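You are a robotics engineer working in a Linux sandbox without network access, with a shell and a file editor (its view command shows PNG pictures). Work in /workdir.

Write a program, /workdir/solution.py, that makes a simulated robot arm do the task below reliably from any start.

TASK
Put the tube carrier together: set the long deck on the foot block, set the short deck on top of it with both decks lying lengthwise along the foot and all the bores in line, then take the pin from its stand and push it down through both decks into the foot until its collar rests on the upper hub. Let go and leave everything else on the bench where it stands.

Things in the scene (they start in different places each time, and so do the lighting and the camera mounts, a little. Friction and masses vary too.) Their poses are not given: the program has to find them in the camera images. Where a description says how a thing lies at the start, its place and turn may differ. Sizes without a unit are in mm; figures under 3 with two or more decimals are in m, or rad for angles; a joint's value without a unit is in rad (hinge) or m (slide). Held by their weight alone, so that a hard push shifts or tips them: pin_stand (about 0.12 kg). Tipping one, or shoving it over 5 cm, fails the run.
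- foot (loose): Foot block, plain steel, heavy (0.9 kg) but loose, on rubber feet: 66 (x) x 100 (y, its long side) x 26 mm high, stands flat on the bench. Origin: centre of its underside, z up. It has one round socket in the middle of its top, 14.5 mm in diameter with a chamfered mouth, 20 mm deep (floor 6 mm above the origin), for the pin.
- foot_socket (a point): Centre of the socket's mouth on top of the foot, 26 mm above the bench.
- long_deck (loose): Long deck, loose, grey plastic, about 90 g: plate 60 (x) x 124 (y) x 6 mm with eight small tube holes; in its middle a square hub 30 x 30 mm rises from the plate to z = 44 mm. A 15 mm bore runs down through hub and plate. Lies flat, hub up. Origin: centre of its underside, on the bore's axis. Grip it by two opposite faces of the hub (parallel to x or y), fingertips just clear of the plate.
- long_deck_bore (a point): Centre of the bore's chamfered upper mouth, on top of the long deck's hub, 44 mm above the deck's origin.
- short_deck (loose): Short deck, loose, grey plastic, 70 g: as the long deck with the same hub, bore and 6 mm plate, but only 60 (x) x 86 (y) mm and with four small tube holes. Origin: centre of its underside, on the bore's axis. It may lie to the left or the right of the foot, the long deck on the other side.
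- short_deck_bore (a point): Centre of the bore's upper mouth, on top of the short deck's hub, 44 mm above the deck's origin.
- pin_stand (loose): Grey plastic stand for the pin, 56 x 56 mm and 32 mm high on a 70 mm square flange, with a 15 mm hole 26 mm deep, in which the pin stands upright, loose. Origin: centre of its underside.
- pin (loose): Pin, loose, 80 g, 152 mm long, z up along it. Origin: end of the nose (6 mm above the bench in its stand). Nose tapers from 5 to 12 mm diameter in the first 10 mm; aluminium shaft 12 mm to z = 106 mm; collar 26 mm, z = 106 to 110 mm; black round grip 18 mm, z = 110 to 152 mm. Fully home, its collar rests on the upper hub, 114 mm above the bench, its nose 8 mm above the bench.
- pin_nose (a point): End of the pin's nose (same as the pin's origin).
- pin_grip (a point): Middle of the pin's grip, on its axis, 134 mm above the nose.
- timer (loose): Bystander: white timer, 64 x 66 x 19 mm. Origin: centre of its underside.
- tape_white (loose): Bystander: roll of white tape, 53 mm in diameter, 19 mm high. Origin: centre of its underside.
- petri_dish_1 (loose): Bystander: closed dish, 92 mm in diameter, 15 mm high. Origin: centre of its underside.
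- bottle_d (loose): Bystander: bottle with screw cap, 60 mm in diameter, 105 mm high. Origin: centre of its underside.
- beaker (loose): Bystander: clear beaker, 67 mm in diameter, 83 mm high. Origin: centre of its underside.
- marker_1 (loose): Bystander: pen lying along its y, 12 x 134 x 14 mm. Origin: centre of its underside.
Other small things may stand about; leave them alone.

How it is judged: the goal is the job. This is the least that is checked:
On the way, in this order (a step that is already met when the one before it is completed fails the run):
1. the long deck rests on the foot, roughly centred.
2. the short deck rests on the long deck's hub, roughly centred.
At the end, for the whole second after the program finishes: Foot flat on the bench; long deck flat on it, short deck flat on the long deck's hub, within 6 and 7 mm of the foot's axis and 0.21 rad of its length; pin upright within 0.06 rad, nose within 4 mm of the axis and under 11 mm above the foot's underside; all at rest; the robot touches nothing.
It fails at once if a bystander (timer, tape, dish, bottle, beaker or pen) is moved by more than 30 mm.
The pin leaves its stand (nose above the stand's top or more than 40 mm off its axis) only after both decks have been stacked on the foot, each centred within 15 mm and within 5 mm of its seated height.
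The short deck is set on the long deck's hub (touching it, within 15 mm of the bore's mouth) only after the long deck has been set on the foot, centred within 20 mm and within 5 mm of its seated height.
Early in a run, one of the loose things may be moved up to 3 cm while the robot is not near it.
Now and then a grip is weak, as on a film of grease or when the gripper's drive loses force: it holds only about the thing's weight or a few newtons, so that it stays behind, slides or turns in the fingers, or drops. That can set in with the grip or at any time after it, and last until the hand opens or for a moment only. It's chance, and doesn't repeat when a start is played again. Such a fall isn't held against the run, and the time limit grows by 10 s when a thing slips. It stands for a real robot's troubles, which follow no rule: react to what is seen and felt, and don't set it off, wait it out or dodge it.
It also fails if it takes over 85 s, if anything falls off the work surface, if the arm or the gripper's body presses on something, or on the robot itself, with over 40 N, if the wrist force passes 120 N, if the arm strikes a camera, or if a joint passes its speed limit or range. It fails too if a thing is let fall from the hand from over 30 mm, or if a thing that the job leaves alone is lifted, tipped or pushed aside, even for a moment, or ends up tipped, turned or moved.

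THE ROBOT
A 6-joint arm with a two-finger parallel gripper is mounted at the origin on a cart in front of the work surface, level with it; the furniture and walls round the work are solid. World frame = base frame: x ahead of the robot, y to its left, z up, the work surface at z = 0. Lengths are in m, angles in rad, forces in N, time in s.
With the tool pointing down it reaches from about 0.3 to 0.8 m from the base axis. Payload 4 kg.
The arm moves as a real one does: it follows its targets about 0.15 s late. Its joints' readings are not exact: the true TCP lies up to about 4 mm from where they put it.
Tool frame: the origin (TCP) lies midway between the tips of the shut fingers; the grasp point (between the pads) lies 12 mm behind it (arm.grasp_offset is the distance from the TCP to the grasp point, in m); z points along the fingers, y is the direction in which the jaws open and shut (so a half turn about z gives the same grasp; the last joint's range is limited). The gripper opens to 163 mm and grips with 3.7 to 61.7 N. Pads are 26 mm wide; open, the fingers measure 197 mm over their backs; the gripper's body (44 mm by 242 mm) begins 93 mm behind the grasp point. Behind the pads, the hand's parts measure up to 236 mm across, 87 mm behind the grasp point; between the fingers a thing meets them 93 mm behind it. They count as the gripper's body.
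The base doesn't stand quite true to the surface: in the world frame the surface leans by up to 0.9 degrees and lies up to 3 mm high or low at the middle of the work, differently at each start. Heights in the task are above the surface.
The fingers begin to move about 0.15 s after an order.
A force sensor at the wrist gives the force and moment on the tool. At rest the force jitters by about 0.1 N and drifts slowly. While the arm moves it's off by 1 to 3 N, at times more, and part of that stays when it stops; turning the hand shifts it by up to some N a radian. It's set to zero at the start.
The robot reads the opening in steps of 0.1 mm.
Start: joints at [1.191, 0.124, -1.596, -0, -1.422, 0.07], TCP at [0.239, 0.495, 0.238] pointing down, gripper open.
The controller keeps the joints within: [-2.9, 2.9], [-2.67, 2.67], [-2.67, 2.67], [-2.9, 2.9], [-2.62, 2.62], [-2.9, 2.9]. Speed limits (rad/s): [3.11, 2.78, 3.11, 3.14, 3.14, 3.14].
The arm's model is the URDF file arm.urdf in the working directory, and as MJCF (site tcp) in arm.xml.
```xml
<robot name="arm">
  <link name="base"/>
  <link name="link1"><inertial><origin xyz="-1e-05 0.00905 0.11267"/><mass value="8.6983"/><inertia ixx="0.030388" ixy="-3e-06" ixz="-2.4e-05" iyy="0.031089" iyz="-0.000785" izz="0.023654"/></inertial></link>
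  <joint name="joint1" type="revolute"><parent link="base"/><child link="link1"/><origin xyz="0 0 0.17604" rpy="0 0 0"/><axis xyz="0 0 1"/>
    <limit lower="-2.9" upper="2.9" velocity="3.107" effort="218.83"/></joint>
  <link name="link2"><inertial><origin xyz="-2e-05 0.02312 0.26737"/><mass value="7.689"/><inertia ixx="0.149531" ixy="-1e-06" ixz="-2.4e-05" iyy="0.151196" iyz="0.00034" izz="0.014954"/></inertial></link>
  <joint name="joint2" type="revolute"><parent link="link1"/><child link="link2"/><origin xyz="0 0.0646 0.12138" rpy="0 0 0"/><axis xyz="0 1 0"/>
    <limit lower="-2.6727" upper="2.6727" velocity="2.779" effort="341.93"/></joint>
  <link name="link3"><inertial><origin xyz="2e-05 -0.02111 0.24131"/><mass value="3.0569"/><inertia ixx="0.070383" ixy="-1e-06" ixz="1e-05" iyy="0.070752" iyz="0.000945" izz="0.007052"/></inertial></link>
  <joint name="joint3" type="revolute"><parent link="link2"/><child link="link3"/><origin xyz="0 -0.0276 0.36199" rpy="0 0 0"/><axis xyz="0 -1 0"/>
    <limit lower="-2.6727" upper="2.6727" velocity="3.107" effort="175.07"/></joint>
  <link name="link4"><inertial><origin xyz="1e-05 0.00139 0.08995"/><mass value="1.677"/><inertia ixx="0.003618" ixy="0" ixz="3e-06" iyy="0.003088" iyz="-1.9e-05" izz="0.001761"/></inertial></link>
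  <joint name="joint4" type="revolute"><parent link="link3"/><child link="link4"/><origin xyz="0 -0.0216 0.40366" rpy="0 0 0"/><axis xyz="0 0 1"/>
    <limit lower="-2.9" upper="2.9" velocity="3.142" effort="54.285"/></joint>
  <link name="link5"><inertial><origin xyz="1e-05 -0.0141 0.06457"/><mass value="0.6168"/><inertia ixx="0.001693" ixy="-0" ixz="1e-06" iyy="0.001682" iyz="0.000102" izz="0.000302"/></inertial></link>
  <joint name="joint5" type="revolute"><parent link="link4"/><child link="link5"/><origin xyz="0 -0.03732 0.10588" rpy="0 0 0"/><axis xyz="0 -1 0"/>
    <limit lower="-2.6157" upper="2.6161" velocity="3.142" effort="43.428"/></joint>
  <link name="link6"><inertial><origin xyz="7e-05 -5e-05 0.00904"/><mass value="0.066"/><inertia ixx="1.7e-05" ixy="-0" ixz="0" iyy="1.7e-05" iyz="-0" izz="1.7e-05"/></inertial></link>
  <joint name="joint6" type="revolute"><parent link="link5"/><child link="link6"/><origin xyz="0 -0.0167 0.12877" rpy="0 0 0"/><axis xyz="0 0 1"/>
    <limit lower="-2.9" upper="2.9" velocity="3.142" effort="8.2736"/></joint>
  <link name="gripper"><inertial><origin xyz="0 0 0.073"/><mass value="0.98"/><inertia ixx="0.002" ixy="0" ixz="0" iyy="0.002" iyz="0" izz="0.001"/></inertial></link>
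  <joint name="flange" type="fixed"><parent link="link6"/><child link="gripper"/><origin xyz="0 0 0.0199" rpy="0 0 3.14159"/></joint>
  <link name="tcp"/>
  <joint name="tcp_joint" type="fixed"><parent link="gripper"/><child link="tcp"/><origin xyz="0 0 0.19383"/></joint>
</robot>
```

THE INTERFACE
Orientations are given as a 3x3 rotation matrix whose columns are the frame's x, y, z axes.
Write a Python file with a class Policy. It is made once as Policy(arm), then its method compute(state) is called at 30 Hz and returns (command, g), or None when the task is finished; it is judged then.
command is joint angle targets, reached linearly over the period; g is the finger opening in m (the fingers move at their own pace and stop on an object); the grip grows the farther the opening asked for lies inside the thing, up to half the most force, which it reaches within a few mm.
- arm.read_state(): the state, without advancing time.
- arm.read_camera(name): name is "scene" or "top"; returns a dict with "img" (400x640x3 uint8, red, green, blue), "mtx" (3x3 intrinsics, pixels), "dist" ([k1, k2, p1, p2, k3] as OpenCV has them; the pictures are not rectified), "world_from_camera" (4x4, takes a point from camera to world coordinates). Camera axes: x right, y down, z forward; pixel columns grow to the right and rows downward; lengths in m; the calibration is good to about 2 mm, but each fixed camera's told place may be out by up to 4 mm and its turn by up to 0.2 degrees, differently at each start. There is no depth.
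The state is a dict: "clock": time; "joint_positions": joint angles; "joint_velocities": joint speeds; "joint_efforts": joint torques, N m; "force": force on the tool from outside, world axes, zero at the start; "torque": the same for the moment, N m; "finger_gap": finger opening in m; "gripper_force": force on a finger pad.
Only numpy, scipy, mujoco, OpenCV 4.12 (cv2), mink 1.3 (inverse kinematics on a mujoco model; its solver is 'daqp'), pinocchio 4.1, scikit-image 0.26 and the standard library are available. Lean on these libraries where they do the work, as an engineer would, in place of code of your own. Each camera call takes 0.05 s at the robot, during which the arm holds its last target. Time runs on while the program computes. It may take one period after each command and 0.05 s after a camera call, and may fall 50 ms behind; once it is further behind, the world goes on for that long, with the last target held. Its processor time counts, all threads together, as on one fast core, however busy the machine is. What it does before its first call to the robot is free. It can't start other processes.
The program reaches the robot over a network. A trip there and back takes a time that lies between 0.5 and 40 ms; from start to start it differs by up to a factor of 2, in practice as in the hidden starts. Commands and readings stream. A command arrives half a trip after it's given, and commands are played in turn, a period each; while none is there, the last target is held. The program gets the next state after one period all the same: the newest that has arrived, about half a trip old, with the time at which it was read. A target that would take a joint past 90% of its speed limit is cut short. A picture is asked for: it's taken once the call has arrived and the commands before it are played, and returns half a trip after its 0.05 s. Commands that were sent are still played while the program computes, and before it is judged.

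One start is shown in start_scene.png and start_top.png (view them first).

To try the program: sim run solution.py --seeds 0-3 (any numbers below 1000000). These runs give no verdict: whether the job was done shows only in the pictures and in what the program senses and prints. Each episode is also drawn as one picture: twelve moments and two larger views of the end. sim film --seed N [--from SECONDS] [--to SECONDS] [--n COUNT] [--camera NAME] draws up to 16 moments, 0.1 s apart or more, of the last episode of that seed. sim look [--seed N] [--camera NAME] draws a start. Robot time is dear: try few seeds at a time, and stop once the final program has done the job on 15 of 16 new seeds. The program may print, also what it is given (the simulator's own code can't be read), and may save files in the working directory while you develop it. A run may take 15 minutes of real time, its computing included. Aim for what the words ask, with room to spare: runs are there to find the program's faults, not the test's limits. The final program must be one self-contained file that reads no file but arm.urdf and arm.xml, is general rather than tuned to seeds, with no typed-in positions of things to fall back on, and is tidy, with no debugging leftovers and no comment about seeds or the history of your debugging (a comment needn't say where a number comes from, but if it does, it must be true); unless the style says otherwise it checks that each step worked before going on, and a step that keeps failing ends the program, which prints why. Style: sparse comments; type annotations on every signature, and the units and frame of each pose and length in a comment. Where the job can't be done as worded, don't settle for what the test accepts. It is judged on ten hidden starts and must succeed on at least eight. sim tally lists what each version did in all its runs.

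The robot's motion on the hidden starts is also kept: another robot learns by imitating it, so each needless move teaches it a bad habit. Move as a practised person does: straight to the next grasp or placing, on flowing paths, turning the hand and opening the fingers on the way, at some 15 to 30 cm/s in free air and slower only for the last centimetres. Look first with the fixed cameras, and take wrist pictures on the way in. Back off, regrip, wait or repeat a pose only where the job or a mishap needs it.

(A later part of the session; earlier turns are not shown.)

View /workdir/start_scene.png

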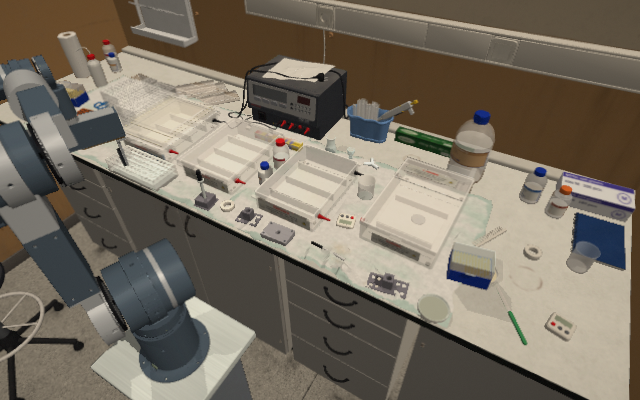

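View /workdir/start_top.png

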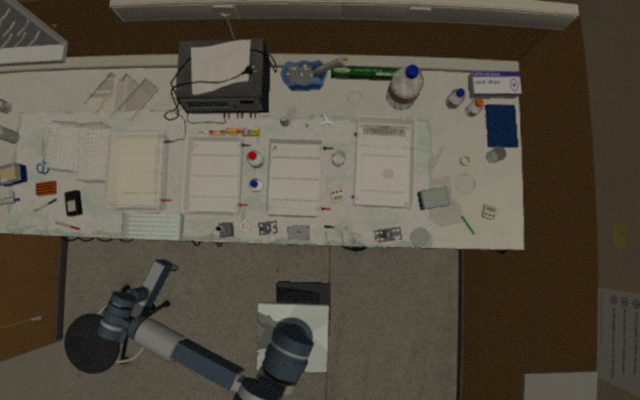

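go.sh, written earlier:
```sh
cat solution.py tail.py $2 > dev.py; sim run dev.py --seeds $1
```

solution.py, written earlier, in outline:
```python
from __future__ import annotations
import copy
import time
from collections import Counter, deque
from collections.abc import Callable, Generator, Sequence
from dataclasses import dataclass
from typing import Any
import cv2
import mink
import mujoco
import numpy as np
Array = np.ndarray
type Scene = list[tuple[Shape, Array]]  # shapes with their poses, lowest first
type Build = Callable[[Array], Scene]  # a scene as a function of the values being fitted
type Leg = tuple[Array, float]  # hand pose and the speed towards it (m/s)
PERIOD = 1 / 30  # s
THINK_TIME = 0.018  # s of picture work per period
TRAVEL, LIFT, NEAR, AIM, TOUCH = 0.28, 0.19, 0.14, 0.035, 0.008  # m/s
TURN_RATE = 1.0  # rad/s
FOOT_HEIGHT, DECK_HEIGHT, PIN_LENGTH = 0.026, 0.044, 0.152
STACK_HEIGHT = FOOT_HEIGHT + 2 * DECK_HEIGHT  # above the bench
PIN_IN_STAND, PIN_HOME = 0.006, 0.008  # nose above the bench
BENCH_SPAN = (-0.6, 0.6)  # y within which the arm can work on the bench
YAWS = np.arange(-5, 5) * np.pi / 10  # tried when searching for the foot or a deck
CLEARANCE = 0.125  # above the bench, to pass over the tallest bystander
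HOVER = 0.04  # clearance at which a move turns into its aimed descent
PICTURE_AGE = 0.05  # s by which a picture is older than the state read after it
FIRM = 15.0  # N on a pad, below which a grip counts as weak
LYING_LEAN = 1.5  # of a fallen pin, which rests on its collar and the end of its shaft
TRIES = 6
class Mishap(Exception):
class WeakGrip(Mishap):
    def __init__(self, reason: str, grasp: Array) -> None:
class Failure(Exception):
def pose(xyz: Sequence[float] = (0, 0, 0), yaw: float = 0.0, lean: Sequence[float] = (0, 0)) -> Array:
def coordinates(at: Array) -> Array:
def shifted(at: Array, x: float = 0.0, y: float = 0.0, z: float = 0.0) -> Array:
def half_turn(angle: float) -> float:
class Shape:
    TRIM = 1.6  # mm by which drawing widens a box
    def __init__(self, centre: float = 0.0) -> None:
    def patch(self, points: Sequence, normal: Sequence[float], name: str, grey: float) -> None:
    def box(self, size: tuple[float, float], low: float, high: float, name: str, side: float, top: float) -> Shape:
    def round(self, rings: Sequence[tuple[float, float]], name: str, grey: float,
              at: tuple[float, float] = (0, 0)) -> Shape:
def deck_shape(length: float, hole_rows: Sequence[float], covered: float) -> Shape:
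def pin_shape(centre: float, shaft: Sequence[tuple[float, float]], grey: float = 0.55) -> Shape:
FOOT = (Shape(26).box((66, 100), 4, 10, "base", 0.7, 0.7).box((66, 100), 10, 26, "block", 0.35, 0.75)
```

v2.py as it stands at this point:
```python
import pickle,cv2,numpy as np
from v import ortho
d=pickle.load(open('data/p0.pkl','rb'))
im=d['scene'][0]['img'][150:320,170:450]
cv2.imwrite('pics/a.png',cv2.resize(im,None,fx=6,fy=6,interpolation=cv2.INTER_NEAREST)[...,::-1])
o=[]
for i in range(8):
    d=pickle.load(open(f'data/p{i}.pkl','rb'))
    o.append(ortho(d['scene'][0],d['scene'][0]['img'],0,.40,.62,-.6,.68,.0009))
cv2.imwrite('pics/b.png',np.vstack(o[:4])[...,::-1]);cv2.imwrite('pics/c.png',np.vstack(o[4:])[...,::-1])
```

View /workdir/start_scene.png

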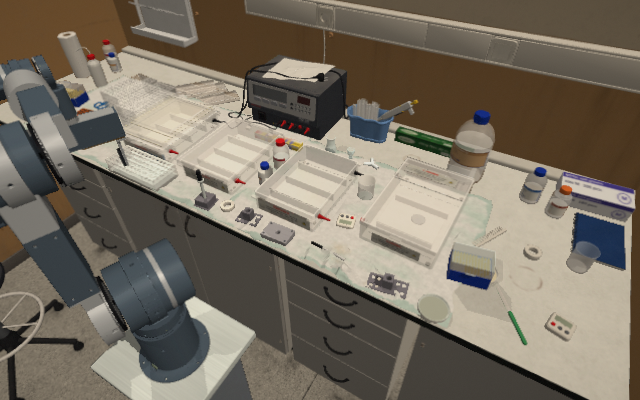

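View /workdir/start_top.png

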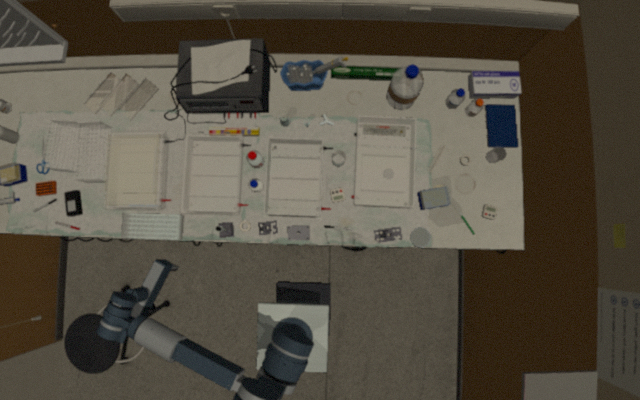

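```bash
cd /workdir && sed -n 812,892p solution.py; cat go.sh tail.py ed.py; cat t12.py t15.py; sim tally
```

```bash
cd /workdir && python -c "
import numpy as np
np.set_printoptions(precision=3,suppress=True,linewidth=200)
l=np.load('lay.npy');print(l.shape)
for i,r in enumerate(l):print(i,r.ravel())
"; ls; ls data | head -80; grep -n -i -E "geom|mesh" arm.xml | head -30
```

```text
        values, explained = yield from refine(looks, np.zeros(6), np.array([0.001] * 3 + [0.03] * 3), 16)
        return moved(values), explained

    def find_deck(self, views: Sequence[View], deck: Part) -> Steps[bool]:
        """Search for a dropped deck, which may lie on the stack or lean on something."""
        scene, shape = views[0], deck.shapes[1]
        other = scene.project(centre_of(self.drawn(scene, [self.short if deck is self.long else self.long])))
        starts = [(scene.project(np.r_[place[:2], shape.centre[2]]), place[2])
                  for place in (yield from self.candidates(scene, deck))]
        self.suppose(deck, self.survey[self.foot.name], deck.seat, self.foot.yaw)
        on_stack = yield from self.spot(scene, deck, 9, (0, -0.3, 0.3))
        found = []
        for pixel, yaw in starts + [(on_stack.pixel, deck.yaw + on_stack.values[2])]:
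            if np.linalg.norm(pixel - other) > 4:
                heights = np.linspace(0, deck.seat, 8)
                found.append((yield from self.best_height(views, shape, pixel, pose(yaw=yaw), heights, self.stack)))
        at, explained = yield from self.fit_loose(views, shape, max(found, key=lambda item: item[0])[1], self.stack)
        x, y, z, yaw, *lean = coordinates(at)
        height = z - self.survey.bench((x, y))
        if np.linalg.norm(lean) < 0.12:
            level = min((0.0, deck.seat), key=lambda level: abs(level - height))
            if abs(level - height) < 0.005:
                self.suppose(deck, (x, y), level, yaw)
                return (yield from self.confirm(scene, deck))
        self.suppose(deck, (x, y), height, yaw, lean)
        pixel = scene.project(centre_of([(shape, self.survey.as_seen(scene, at))]))
        self.measure(scene, pixel, shape, lambda: self.resting(deck))
        return explained > 0.6 and np.linalg.norm(lean) < 0.6

    def find_fallen_pin(self, views: Sequence[View]) -> Steps[bool]:
        """Search for the pin lying on the bench, among what wasn't there before it fell."""
        views = [view.darkened_since(self.earlier[view.name]) for view in views]
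        scene, shape, found = views[0], FALLEN_PIN, []

        def build(values: Array) -> Scene:
            return [(shape, pose((*values[:2], 0.014), values[2], (0, LYING_LEAN)) @ pose(-shape.centre[:3]))]

        for place in (yield from search(scene, build, np.arange(30) * np.pi / 15)):
            pixel, turned = scene.project(centre_of(build(place))), pose(yaw=place[2], lean=(0, LYING_LEAN))
            found.append((yield from self.best_height(views, shape, pixel, turned, np.array([0.005, 0.015, 0.025]), [])))
        likeness, at = max(found, key=lambda item: item[0])
        flipped = at @ pose((0, 0, 0.13), lean=(np.pi, 0)) @ pose((0, 0, -0.13))
        at = min(at, flipped, key=lambda way: scene.brightness([(SHAFT, self.survey.as_seen(scene, way))]))
        at = pose(at[:3, 3], np.arctan2(at[1, 2], at[0, 2]), (0, np.arccos(at[2, 2])))
        at, explained = yield from self.fit_loose(views, shape, at, [])
        axis, height = at[:3, 2], at[2, 3] - self.survey.bench(at[:2, 3])
        lean = np.arccos(axis[2])
        if abs(lean - LYING_LEAN) < 0.15 and height + self.pin.grip * axis[2] < 0.02:
            lean, height = LYING_LEAN, 0.005
        self.suppose(self.pin, at[:2, 3], height, np.arctan2(axis[1], axis[0]), (0, lean))
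        pixel = scene.project(centre_of([(shape, self.survey.as_seen(scene, at))]))
        self.measure(scene, pixel, shape, lambda: self.resting(self.pin))
        return likeness > 0.55 and explained > 0.4 and self.pin.fallen

    # Moving

    def arc(self, start: Array, hover: Array, clear: float) -> list[Leg]:
        """Up along the hand's axis, over at z = clear or more, and down to just above the hover pose."""
        a, b = (coordinates(at @ pose((0, 0, max(0.0, clear - 0.02 - at[2, 3])))) for at in (start, hover))
        span = np.linalg.norm((b - a)[:2])
        points = [a]
        if span > 0.04:
            bend = min(0.3, 0.035 / span)
            for share, least in ((bend, clear), (1 - bend, max(clear, b[2] + 0.012))):
                points.append(a + (b - a) * share)
                points[-1][2] = max(points[-1][2], least)
        speeds = [LIFT] + [TRAVEL] * (len(points) - 1) + [LIFT]
        return [(pose(point[:3], point[3], point[4:]), speed) for point, speed in zip(points + [b], speeds)]

    def clear_height(self, start: Array, hover: Array, hang: float) -> float:
        """The least z for the hand on this way, with a load that hangs this far below it."""
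        if np.linalg.norm((hover - start)[:2, 3]) < 0.15:  # no room for a bystander in between
            return hover[2, 3] + 0.012
        return self.survey.bench((start + hover)[:2, 3] / 2) + CLEARANCE + hang

    def steer(self, last: Sequence[Leg]) -> None:
        """Bring the path's last two legs up to date, and move those before them along, unless it's too late."""
        legs = self.path.legs
        if len(legs) > 1:
            change = coordinates(last[0][0]) - legs[-2][0]
            legs[-2], legs[-1] = ((coordinates(goal), speed) for goal, speed in last)
cat solution.py tail.py $2 > dev.py; sim run dev.py --seeds $1

# ---- development only
import pickle, os
np.set_printoptions(suppress=True, precision=2, linewidth=170)
_P, _sight, _obs = Policy, sight, Survey.observe
LOG = {'s': [], 'v': [], 'f': []}
NAMES = {id(v): k for k, v in list(globals().items()) if isinstance(v, Shape)}
def sight(view, build, *a):
    r = yield from _sight(view, build, *a)
    sc = build(r.values)
    ME.state['clock'] > 2.2 and print('%.2f' % ME.state['clock'], view.name, NAMES[id(sc[-1][0])], r.values * 1000, '%.2f %.2f' % (r.likeness, r.explained))
    box = view.window(sc, 10)
    LOG['f'].append((view.crop(box).astype('u1'), view.draw(a[-1] + sc, box, 5), view.region(view.hidden, box, 1)))
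    return r
def observe(self, error, noise, gate=np.inf):
    b = np.atleast_1d(error()); ok = _obs(self, error, noise, gate)
    if gate < 99 and ME.state['clock'] > 2.2: k = 1000 if noise < .01 else 1; print('      obs', b * k, '->', np.atleast_1d(error()) * k, ok)
    return ok
Survey.observe = observe
class Policy(_P):
    def picture(self, c='scene'):
        t = self.state['clock']; v, h = super().picture(c)
        LOG['v'].append((t, c, v.image, v.matrix, v.distortion, v.rotation, v.place, h, self.arm.read_state(), self.held and self.survey.as_seen(v, np.eye(4) @ h @ self.in_hand()) @ np.linalg.inv(self.in_hand()), self.held and self.in_hand()))
        return v, h
    def in_place(self, d, *a):
        print('   PLACE', d.name, (self.survey[d.name] - self.survey['foot']) * 1000, '%.3f' % (d.yaw - self.foot.yaw)); return super().in_place(d, *a)
    def compute(self, st):
        global ME; ME = self
        t = time.process_time()
        try: r = super().compute(st)
        except Exception:
            import traceback; print(traceback.format_exc()); r = None
        LOG['s'].append(np.r_[st['clock'], self.hand[:3, 3], st['force'], st['finger_gap'], st['gripper_force'], (Path.WEIGHTS @ self.path.trail)[:3], time.process_time() - t, st['torque']])
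        if r is None:
            w = np.array(LOG['s']); k = (w[:, 8] < 15) & (w[:, 8] > .5) & (np.abs(np.gradient(w[:, 7])) < 1e-4) & (np.roll(w[:, 8], -1) > .5); print('weak at', w[k, 0][[0, -1]] if k.any() else None); print('END %.1f' % st['clock'], 'bench', self.survey['bench'] * 1000)
            n = 'data/r_%.4f_%.4f.pkl' % tuple(LOG['v'][0][6][:2]); print(n); pickle.dump(LOG, open(n, 'wb'))
        return r
s=open('solution.py').read()
def rep(a,b):
    global s
    assert s.count(a)>=1,a
    s=s.replace(a,b)
def between(a,b,new):
    global s
    i=s.index(a);j=s.index(b,i) if b else len(s)
    s=s[:i]+new+s[j:]
def save(): open('solution.py','w').write(s)
from t4 import *
from v import ortho
import glob,solution
S=solution.sight;R=[]
def s2(*a):
    r=yield from S(*a);R.append(r);return r
solution.sight=s2
seen=set();o=[]
items=[]
for f in sorted(glob.glob('data/r_*')):
    V=pickle.load(open(f,'rb'))['v'];items.append((f[7:-4],mk(V[0]),mk(V[1])))
for f in sorted(glob.glob('data/p*')):
    d=pickle.load(open(f,'rb'));items.append((f[5:-4],View('scene',d['scene'][0]),View('top',d['top'][0])))
for f,a,b in items:
    k=tuple(a.place.round(4))
    if k in seen: continue
    seen.add(k)
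    P=Policy(None);P.began=1e9;P.picture=lambda c='scene':((a,b)[c=='top'],None);P.path=Path(pose((.24,.5,.24)));R.clear();C=[]
    c0=P.candidates
    def c1(*x):
        r=yield from c0(*x);C.append(r);return r
    P.candidates=c1
    try: run(P.look_round());ok='ok'
    except Failure as e: ok='FAIL'
    for p in P.order: P.make_room(p,.02) if p in (P.long,P.short) else 0
    ok+=' TURN' if P.long.turn or P.short.turn else ''
    if min(r.rating for r in R[-7:])<1.4:
      row=[]
      for W in (a,b):
        for p in P.order[:3]:
          sc=P.drawn(W,[p]);box=W.window(sc,6);box[2:]=(52,44);im=cv2.resize(W.crop(box),None,fx=6,fy=6,interpolation=cv2.INTER_CUBIC);lab=W.draw(sc,box,6);e=(lab!=np.roll(lab,1,0))|(lab!=np.roll(lab,1,1));im[e]=im[e]*.5+(127,0,0);row.append(np.clip(im,0,255).astype('u1'))
      o.append(np.hstack(row));ok+=' *'
    print('%16s'%f,ok,[round(float(P.survey[p.name][1]),2) for p in P.order],[round(float(p.yaw),2) for p in P.order],' ||',' '.join('%.2f/%.2f'%(r.likeness,r.explained) for r in R[-7:]))
if o:cv2.imwrite('pics/b.png',np.vstack(o)[...,::-1])
from t4 import *
import glob
items=[];seen=set();out=[]
for f in sorted(glob.glob('data/r_*')):
    V=pickle.load(open(f,'rb'))['v'];items.append((f[7:-4],mk(V[0]),mk(V[1])))
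for f in sorted(glob.glob('data/p*')):
    d=pickle.load(open(f,'rb'));items.append((f[5:-4],View('scene',d['scene'][0]),View('top',d['top'][0])))
for f,a,b in items:
    k=tuple(a.place.round(4))
    if k in seen: continue
    seen.add(k)
    P=Policy(None);P.began=1e9;P.picture=lambda c='scene':((a,b)[c=='top'],None);P.path=Path(pose((.24,.5,.24)));run(P.look_round())
    r=np.array([np.r_[P.survey[p.name],p.yaw] for p in P.order]);out.append(r);print('%16s'%f,' | '.join('%.3f %6.3f %5.2f'%tuple(x) for x in r))
np.save('lay.npy',out)
version 1, probe.py: 1 runs, on seeds 0; peak wrist force 0 N, highest fall 0 mm, largest shift of a thing to be left alone 0 mm
version 2, probe.py: 7 runs, on seeds 1-7; peak wrist force 0 N, highest fall 0 mm, largest shift of a thing to be left alone 0 mm
version 3, dev.py: 1 runs, on seeds 0; peak wrist force 33 N, highest fall 1157 mm, largest shift of a thing to be left alone 6 mm
version 4, dev.py: 1 runs, on seeds 0; peak wrist force 0 N, highest fall 0 mm, largest shift of a thing to be left alone 0 mm
version 5, dev.py: 1 runs, on seeds 0; peak wrist force 21 N, highest fall 0 mm, largest shift of a thing to be left alone 0 mm
version 6, dev.py: 2 runs, on seeds 0-1; peak wrist force 23 N, highest fall 0 mm, largest shift of a thing to be left alone 0 mm
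version 7, dev.py: 3 runs, on seeds 0-2; peak wrist force 30 N, highest fall 0 mm, largest shift of a thing to be left alone 5 mm
version 8, dev.py: 2 runs, on seeds 3-4; peak wrist force 25 N, highest fall 142 mm, largest shift of a thing to be left alone 3 mm
version 9, dev.py: 2 runs, on seeds 5-6; peak wrist force 19 N, highest fall 970 mm, largest shift of a thing to be left alone 2 mm
version 10, dev.py: 4 runs, on seeds 7-10; peak wrist force 20 N, highest fall 0 mm, largest shift of a thing to be left alone 2 mm
version 11, probe.py: 24 runs, on seeds 100-123; peak wrist force 0 N, highest fall 0 mm, largest shift of a thing to be left alone 0 mm
version 12, dev.py: 3 runs, on seeds 101,117,123; peak wrist force 121 N, highest fall 0 mm, largest shift of a thing to be left alone 2 mm
The program as it stands hasn't run.
```

```text
(35, 4, 3)
0 [ 0.485 -0.181 -0.192  0.48   0.15  -0.116  0.498 -0.484  0.367  0.491  0.426  1.074]
1 [ 0.487 -0.037  0.003  0.532 -0.423  0.052  0.48   0.094 -0.227  0.484  0.39  -0.219]
2 [ 0.479 -0.091 -0.133  0.523 -0.375 -0.01   0.46   0.213 -0.16   0.478  0.437  0.238]
3 [ 0.479 -0.049  0.092  0.484  0.127  0.362  0.553 -0.316 -0.054  0.479  0.429 -0.094]
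4 [ 0.467  0.02   0.035  0.495  0.166 -0.259  0.488 -0.351 -0.023  0.488  0.389 -0.258]
5 [ 0.469 -0.035 -0.161  0.507  0.136  0.042  0.485 -0.39  -0.171  0.497  0.441  0.026]
6 [ 0.481 -0.068 -0.454  0.543 -0.276  0.244  0.494  0.131 -0.294  0.484  0.402  1.349]
7 [ 0.472 -0.081 -0.251  0.486 -0.341 -0.25   0.487  0.121 -0.391  0.477  0.383  0.465]
8 [ 0.469 -0.091 -0.022  0.485  0.134  0.12   0.482 -0.282  0.37   0.465  0.388 -0.022]
9 [ 0.477 -0.05  -0.154  0.469  0.133  0.146  0.476 -0.356 -0.368  0.477  0.388 -0.218]
10 [ 0.472 -0.132  0.052  0.498 -0.401 -0.191  0.469  0.058 -0.154  0.486  0.443 -0.261]
11 [ 0.532 -0.191 -0.186  0.5   -0.363 -0.181  0.542  0.198 -0.257  0.48   0.38   0.032]
12 [ 0.472  0.031 -0.168  0.492 -0.387  0.005  0.476  0.158 -0.249  0.481  0.438  0.403]
13 [ 0.472 -0.011  0.08   0.52  -0.365  0.338  0.471  0.164 -0.24   0.488  0.435  0.34 ]
14 [ 0.472 -0.09   0.217  0.462  0.168  0.037  0.537 -0.39   0.185  0.477  0.427 -0.08 ]
15 [ 0.478 -0.115 -0.341  0.47   0.046  0.196  0.528 -0.404  0.059  0.492  0.392  0.266]
16 [ 0.469 -0.027 -0.021  0.533 -0.456 -0.138  0.5    0.287  0.261  0.475  0.407 -0.099]
17 [ 0.482 -0.162 -0.203  0.488  0.06  -0.106  0.533 -0.411  0.044  0.47   0.439 -0.094]
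18 [ 0.508 -0.19  -0.377  0.488 -0.433 -0.63   0.464  0.134 -0.138  0.492  0.41  -0.057]
19 [ 0.471  0.024 -0.012  0.543 -0.29   0.094  0.496  0.233  0.241  0.469  0.456 -0.097]
20 [ 0.475  0.044  0.179  0.535 -0.377  0.448  0.481  0.194 -0.238  0.493  0.335 -0.224]
21 [ 0.474 -0.03  -0.21   0.504 -0.404  0.042  0.484  0.135 -0.162  0.484  0.389  1.193]
22 [ 0.465 -0.099  0.066  0.534 -0.408  0.341  0.496  0.087 -0.223  0.477  0.351  1.25 ]
23 [ 0.467 -0.158 -0.082  0.471  0.084 -0.281  0.483 -0.399  0.059  0.466  0.398 -0.05 ]
24 [ 0.473 -0.135  0.269  0.483  0.138  0.458  0.539 -0.465 -0.167  0.481  0.437 -0.089]
25 [ 0.472 -0.033 -0.051  0.495  0.193 -0.043  0.486 -0.402  0.398  0.484  0.401  1.245]
26 [ 0.48  -0.006  0.096  0.516 -0.356  0.373  0.467  0.255  0.03   0.491  0.444 -0.258]
27 [ 0.465 -0.015  0.083  0.496  0.204  0.147  0.492 -0.346 -0.117  0.484  0.438  0.07 ]
28 [ 0.47  -0.135  0.067  0.524 -0.285 -0.02   0.471  0.083 -0.234  0.48   0.415  0.129]
29 [ 0.469 -0.065  0.163  0.477 -0.394 -0.314  0.457  0.118 -0.02   0.487  0.309  0.144]
30 [ 0.456 -0.061  0.025  0.477  0.261 -0.311  0.486 -0.341 -0.257  0.465  0.436 -0.166]
31 [ 0.477 -0.135 -0.225  0.473  0.175 -0.224  0.48  -0.413  0.188  0.486  0.446 -0.134]
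32 [ 0.477 -0.027 -0.117  0.541 -0.45  -0.067  0.47   0.184  0.124  0.492  0.355  0.204]
33 [ 0.477 -0.191  0.042  0.473  0.11   0.017  0.507 -0.45  -0.569  0.481  0.439  0.177]
34 [ 0.483 -0.095 -0.18   0.526  0.196 -0.393  0.486 -0.302  0.089  0.47   0.412 -0.148]
A.txt
B.txt
arm.urdf
arm.xml
data
dev.py
ed.py
go.sh
keep.py
lay.npy
out_101.txt
out_117.txt
out_123.txt
pics
pl.py
probe.py
res.pkl
solution.py
start_scene.png
start_top.png
t1.py
t10.py
t11.py
t12.py
t13.py
t14.py
t15.py
t2.py
t3.py
t4.py
t5.py
t6.py
t7.py
t8.py
t9.py
tail.py
v.py
v2.py
v3.py
vis.py
x1.py
x2.py
x3.py
p0.pkl
p1.pkl
p19.pkl
p2.pkl
p20.pkl
p21.pkl
p22.pkl
p23.pkl
p24.pkl
p25.pkl
p26.pkl
p27.pkl
p28.pkl
p29.pkl
p3.pkl
p30.pkl
p31.pkl
p32.pkl
p33.pkl
p34.pkl
p35.pkl
p36.pkl
p37.pkl
p38.pkl
p39.pkl
p4.pkl
p40.pkl
p41.pkl
p42.pkl
p5.pkl
p6.pkl
p7.pkl
r_-0.2120_-0.5891.pkl
r_-0.2124_-0.5938.pkl
r_-0.2197_-0.5889.pkl
r_-0.2324_-0.5757.pkl
r_-0.2346_-0.5995.pkl
r_-0.2406_-0.6212.pkl
r_-0.2433_-0.5991.pkl
r_-0.2476_-0.6253.pkl
r_-0.2486_-0.5986.pkl
r_-0.2513_-0.5928.pkl
r_-0.2516_-0.6077.pkl
r_-0.2572_-0.6211.pkl
r_-0.2615_-0.6201.pkl
```

```bash
cd /workdir && cp solution.py keep.py && cat > t16.py <<'E'
from solution import *
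from collections import Counter
F=np.array([((0.533,-0.125,.045),(0.9,0.145,.097)),((0.57,-0.16,.045),(0.9,-0.11,.075)),((0.533,0.24,.045),(0.9,0.52,.097)),((0.575,0.21,.045),(0.9,0.26,.075)),((0.595,-0.525,0),(0.9,-0.25,.097))])
W=np.array([((0.55,-0.125,-1),(0.9,0.145,.097)),((0.55,0.24,-1),(0.9,0.52,.097)),((0.595,-0.525,-1),(0.9,-0.25,.097))])
def lat(l,h): return np.stack(np.meshgrid(*[np.linspace(a,b,2+int((b-a)/.01)) for a,b in zip(l,h)]),-1).reshape(-1,3)
def room(p,B): return np.maximum(B[:,:1]-p,p-B[:,1:]).max(-1).min()
ap=lambda T,p:p@T[:3,:3].T+T[:3,3]
FI=lat((-.013,-.043,0),(.013,.043,.1));BODY=np.array([[(-.022,-.121,.099),(.022,.121,.3)]])
def cl(d,pin,th):
    g=pose((d[0],d[1],.027+.013*abs(np.sin(th))),d[2],(0,-th))@pose((0,0,-.012))
    return room(ap(g,FI),F), room(ap(np.linalg.inv(g),np.array([(*pin[:2],z) for z in np.linspace(.1,.158,7)])),BODY)-.011
L=np.load('lay.npy');opts=(0,.25,.45,-.25,.6)
def pick(d,p):
    c=[min(cl(d,p,t)) for t in opts]
    k=np.argmax(np.minimum(c,.008));return opts[k],c[k],c[0]
for i,r in enumerate(L):
    for d in r[1:3]:
        o=pick(d,r[3])
        if o[0] or o[1]<.008:print(i,d.round(3),np.round(o,3))
rng=np.random.default_rng(0);C=Counter();bad=0;n=0
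for r in L:
  for k in (1,2,3):
    for _ in range(20):
        q=r.copy();a=rng.uniform(0,7);q[k,:2]+=rng.uniform(.02,.03)*np.array([np.cos(a),np.sin(a)])
        for j in (1,2):
            d=q[j];h=(.062,.043)[j-1]
            if room(ap(pose((*d[:2],0),d[2]),lat((-.03,-h,0),(.03,h,0))),W)<0: continue
            o=pick(d,q[3]);C[o[0]]+=1;n+=1
            if o[1]<.002:bad+=1;print('bad',d.round(3),q[3].round(3),np.round(o,3)) if bad<12 else 0
print(C,bad,n)
E
python t16.py; grep -v obs out_117.txt | head -40
```

```text
11 [ 0.542  0.198 -0.257] [-0.25  -0.002 -0.003]
16 [0.5   0.287 0.261] [ 0.45   0.01  -0.009]
20 [ 0.481  0.194 -0.238] [-0.25   0.008  0.008]
34 [ 0.526  0.196 -0.393] [0.    0.003 0.003]
bad [ 0.542  0.198 -0.257] [0.48  0.38  0.032] [-0.25  -0.002 -0.003]
bad [ 0.542  0.198 -0.257] [0.48  0.38  0.032] [-0.25  -0.002 -0.003]
bad [ 0.542  0.198 -0.257] [0.48  0.38  0.032] [-0.25  -0.002 -0.003]
bad [ 0.542  0.198 -0.257] [0.48  0.38  0.032] [-0.25  -0.002 -0.003]
bad [ 0.542  0.198 -0.257] [0.48  0.38  0.032] [-0.25  -0.002 -0.003]
bad [ 0.542  0.198 -0.257] [0.48  0.38  0.032] [-0.25  -0.002 -0.003]
bad [ 0.542  0.198 -0.257] [0.48  0.38  0.032] [-0.25  -0.002 -0.003]
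bad [ 0.542  0.198 -0.257] [0.48  0.38  0.032] [-0.25  -0.002 -0.003]
bad [ 0.542  0.198 -0.257] [0.48  0.38  0.032] [-0.25  -0.002 -0.003]
bad [ 0.542  0.198 -0.257] [0.48  0.38  0.032] [-0.25  -0.002 -0.003]
bad [ 0.542  0.198 -0.257] [0.48  0.38  0.032] [-0.25  -0.002 -0.003]
Counter({0: 3854, -0.25: 63, 0.45: 52, 0.6: 23, 0.25: 22}) 42 4014
seed 117: ran (31.6 s)
  peaks (forces smoothed over 0.04 s; joint_speed as a share of its limit): {'wrist_N': 109.99, 'joint_speed': 0.34}
  printed:
    2.38 top LONG_LYING [5.7  5.34 5.88] 0.91 0.85
    2.58 top SHORT_LYING [  4.51   2.13 731.58] 0.91 0.84
    2.61 scene LONG_LYING [ 0.07 -0.06  0.34] 0.94 0.90
    2.67 top LONG_LYING [5.65 5.45 4.55] 0.91 0.85
    2.71 scene SHORT_LYING [5.14 2.25 2.79] 0.71 0.86
    2.77 top SHORT_LYING [-2.49 -2.4  -5.17] 0.91 0.84
    2.98 scene STANDING_PIN [-1.28 -2.17 31.96  9.32 -8.35] 0.88 0.87
    3.17 top STANDING_PIN [-1.97 -2.16 32.48 20.22  2.91] 0.89 0.85
    3.24 scene FOOT [ 2.21  1.57 -2.07] 0.73 0.83
    5.41 scene LONG_LYING [ 0.11 -0.08 -0.65] 0.93 0.87
    6.90 scene LONG_LYING [-0.13 -0.16] 0.94 0.88
    7.00 scene FOOT [ 1.02  0.54 -2.54] 0.56 0.58
    8.99 scene FOOT [-1.46  0.35 13.56] 0.69 0.77
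    9.03 scene LONG_RAISED [0.09 0.2 ] 0.74 0.79
    10.69 scene STANDING_PIN [ -0.44   0.42  10.63  42.95 -63.24] 0.84 0.80
    13.03 scene SHORT_LYING [ -1.88 -16.66 -31.16] 0.55 0.71
    13.09 scene LONG_RAISED [-0.21  0.62  5.04] 0.85 0.92
    13.26 scene LONG_RAISED [  -2.39    8.71 1643.2 ] 0.59 0.43
       PLACE long deck [0.14 0.71] 0.005
    14.52 scene SHORT_LYING [1.22 4.65] 0.49 0.59
    Trying again: the grip on the short deck is weak
    15.88 scene SHORT_LYING [0.86 1.43] 0.48 0.59
    Trying again: the short deck slipped out of the hand
    17.27 scene SHORT_LYING [   8.84    3.4  -145.28] 0.53 0.71
    19.49 scene SHORT_RAISED [-33.16 -15.93  -2.3 ] 0.83 0.92
    20.73 scene SHORT_LYING [  1.74  -0.34 -27.42] 0.75 0.80
    20.79 scene SHORT_LYING [   1.7   -11.4  1600.61] 0.67 0.62
       PLACE short deck [-51.43 574.04] 0.157
    23.08 scene SHORT_LYING [  0.03  -0.67 -19.99] 0.67 0.73
    23.12 scene LONG_RAISED [-0.1  -0.01 -0.3 ] 0.84 0.91
    23.28 scene LONG_RAISED [  -2.67    5.21 1641.65] 0.60 0.45
       PLACE long deck [0.03 0.71] 0.005
    Trying again: the fingers met something on the way to the short deck
    24.62 scene SHORT_LYING [-2.48 -2.36 58.55] 0.70 0.76
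       PLACE short deck [-53.85 571.05] 0.196
    25.27 scene SHORT_LYING [0.09 0.12 2.16] 0.70 0.75
    25.31 scene LONG_RAISED [-0.09 -0.05 -0.14] 0.84 0.92
```

```bash
cd /workdir && tail -8 out_117.txt; cat t4.py | head -30; cat > t17.py <<'E'
from t4 import *
import re
f=re.findall(r'data/r_\S+',open('out_117.txt').read())[0]
L=pickle.load(open(f,'rb'));o=[]
for v in L['v'][:9]:
    if v[1]!='scene':continue
    W=mk(v);c=W.project(np.array([.54,.19,.03])).astype(int)
    im=cv2.resize(W.image[c[1]-35:c[1]+30,c[0]-40:c[0]+40],None,fx=6,fy=6,interpolation=cv2.INTER_CUBIC).copy()
    cv2.putText(im,'%.1f'%v[0],(5,25),0,.8,(255,0,0),2);o.append(im)
cv2.imwrite('pics/a.png',np.vstack([np.hstack(o[:4]),np.hstack(o[4:8])])[...,::-1])
s=np.array(L['s']);np.set_printoptions(suppress=True,precision=3,linewidth=150);print(s[(s[:,0]>13)&(s[:,0]<16.6)][::3,:9])
E
python t17.py
```

View /workdir/pics/a.png

```text
    29.93 scene LONG_RAISED [  -1.73    4.97 1631.19] 0.60 0.45
       PLACE long deck [-0.02  0.68] 0.004
    Stopped: the fingers met something on the way to the short deck, at the last of 6 tries
    weak at [12.86 22.59]
    END 30.3 bench [ 1.32  1.02 11.15]
    data/r_-0.2572_-0.6211.pkl
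seed 117 drawn, picture: /workdir/pics/film_50_117.png
1 run
import os;os.environ['OPENBLAS_NUM_THREADS']='1'
import pickle,sys
from solution import *
np.set_printoptions(suppress=True,precision=2,linewidth=170)
def run(g):
    try:
        while True: next(g)
    except StopIteration as e: return e.value
def mk(v):
    T=np.eye(4);T[:3,:3]=v[5];T[:3,3]=v[6];return View(v[1],dict(img=v[2],mtx=v[3],dist=v[4],world_from_camera=T))
def lifted(length,rows):
    shape = Shape(15).box((60, length), 0, 6, "deck", 0.27, 0.5)
    for row in rows: shape.round([(11, 6)], "hole", 0.7, (15, row))
    return shape.box((30, 30), 6, 44, "deck", 0.27, 0.5).round([(15.5, 44)], "bore", 0.3)
if __name__=='__main__':
  L=pickle.load(open('data/r_-0.2406_-0.6212.pkl','rb'));o=[]
  for v in L['v']:
    if v[9] is None: continue
    V=mk(v);h=v[9];V.hidden=[(FINGER,h@pose((0,y,0))) for y in(.0235,-.0235)]+[(HAND_BODY,h)]
    K=Kinematics();vel=(K.hand(v[8]['joint_positions']+.01*v[8]['joint_velocities'])-K.hand(v[8]['joint_positions']))[:3,3]*100
    for sh in ((SHORT_DECK,lifted(86,(30,))) if v[0]>9 else (LONG_DECK,lifted(124,(30,48)))):
        b=lambda p:[(sh,shifted(h@v[10],*p[:2]))]
        r=run(sight(V,b,[()],[],8,[]));print(round(v[0],2),vel*1000,r.values*1000,r.likeness,r.explained)
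    box=V.window(b(r.values),20);box[2:]=60
    a=cv2.resize(V.crop(box),None,fx=7,fy=7,interpolation=cv2.INTER_NEAREST);c=a.copy()
    lab=V.draw(b(r.values)+V.hidden,box,7);e=(lab!=np.roll(lab,1,0))|(lab!=np.roll(lab,1,1));c[e]=(255,0,0)
    o.append(np.vstack([a,c]))
  cv2.imwrite('pics/b.png',(np.hstack(o)[...,::-1]/255)**.7*255)
[[ 13.025   0.543   0.197   0.083  -0.237 -10.95    8.626   0.052   5.353]
 [ 13.125   0.544   0.197   0.08   -1.543 -12.916  10.173   0.052   6.136]
 [ 13.225   0.544   0.197   0.076  -0.645 -13.94   11.347   0.052   7.047]
 [ 13.325   0.544   0.197   0.071  -0.909  -9.066   7.474   0.052   4.531]
 [ 13.425   0.543   0.195   0.065  -1.25    0.035   0.316   0.052   0.   ]
 [ 13.525   0.541   0.19    0.058  -1.622   0.166   0.67    0.052   0.   ]
 [ 13.625   0.541   0.185   0.052  -1.687  -0.525   0.378   0.052   0.   ]
 [ 13.725   0.541   0.182   0.045  -1.972  -0.478   0.315   0.052   0.   ]
 [ 13.825   0.541   0.182   0.037  -1.466  -0.175   0.607   0.052   0.   ]
 [ 13.925   0.54    0.182   0.029  -0.932  -0.154  -0.57    0.052   0.   ]
 [ 14.025   0.54    0.181   0.022  -1.373  -0.295  -0.679   0.052   0.   ]
 [ 14.125   0.54    0.181   0.018  -1.335  -0.095   0.205   0.052   0.   ]
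 [ 14.225   0.54    0.181   0.017  -1.42    0.063  -0.017   0.052   0.   ]
 [ 14.325   0.54    0.182   0.017  -1.48   -2.784  -0.541   0.044   1.872]
 [ 14.483   0.54    0.179   0.015  -0.464  -9.298   2.338   0.03   30.567]
 [ 14.583   0.539   0.179   0.015  -0.641  -7.775   2.475   0.03   30.546]
 [ 14.683   0.539   0.179   0.015  -2.588  -7.398  -0.516   0.03   10.335]
 [ 14.783   0.539   0.179   0.016  -3.455  -4.318   0.493   0.031   9.829]
 [ 14.883   0.539   0.178   0.016  -2.949  -3.68    0.645   0.031   9.819]
 [ 14.983   0.539   0.179   0.016  -3.477  -5.105   0.296   0.031   9.817]
 [ 15.083   0.539   0.179   0.016  -3.721  -5.709   0.108   0.031   9.818]
 [ 15.183   0.539   0.179   0.016  -3.327  -7.033  -0.371   0.031   9.818]
 [ 15.283   0.539   0.179   0.016  -3.185  -7.31   -0.486   0.031   9.821]
 [ 15.383   0.539   0.179   0.016  -3.369  -6.459  -0.039   0.031   3.224]
 [ 15.483   0.54    0.18    0.016  -1.221   0.094   0.11    0.044   0.   ]
 [ 15.583   0.54    0.18    0.016  -1.466  -0.574   0.659   0.051   0.369]
 [ 15.683   0.54    0.18    0.016  -1.248   0.234   0.524   0.044   0.326]
 [ 15.85    0.539   0.179   0.015  -4.585 -11.193   0.4     0.03   30.46 ]
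 [ 15.95    0.539   0.179   0.015  -4.647 -10.988   0.116   0.03   30.443]
 [ 16.05    0.539   0.179   0.015  -0.567 -10.002  -4.038   0.03   30.553]
 [ 16.15    0.538   0.178   0.017  14.62  -27.795 -35.165   0.031  31.179]
 [ 16.25    0.535   0.177   0.025  10.33  -25.71  -44.558   0.032  31.65 ]
 [ 16.35    0.534   0.177   0.041   7.722 -19.964 -37.479   0.031  29.825]
 [ 16.45    0.535   0.178   0.062  -2.425  -1.307  -0.201   0.023   0.   ]
 [ 16.55    0.54    0.181   0.086  -1.391  -1.114   0.815   0.019   0.   ]]
```

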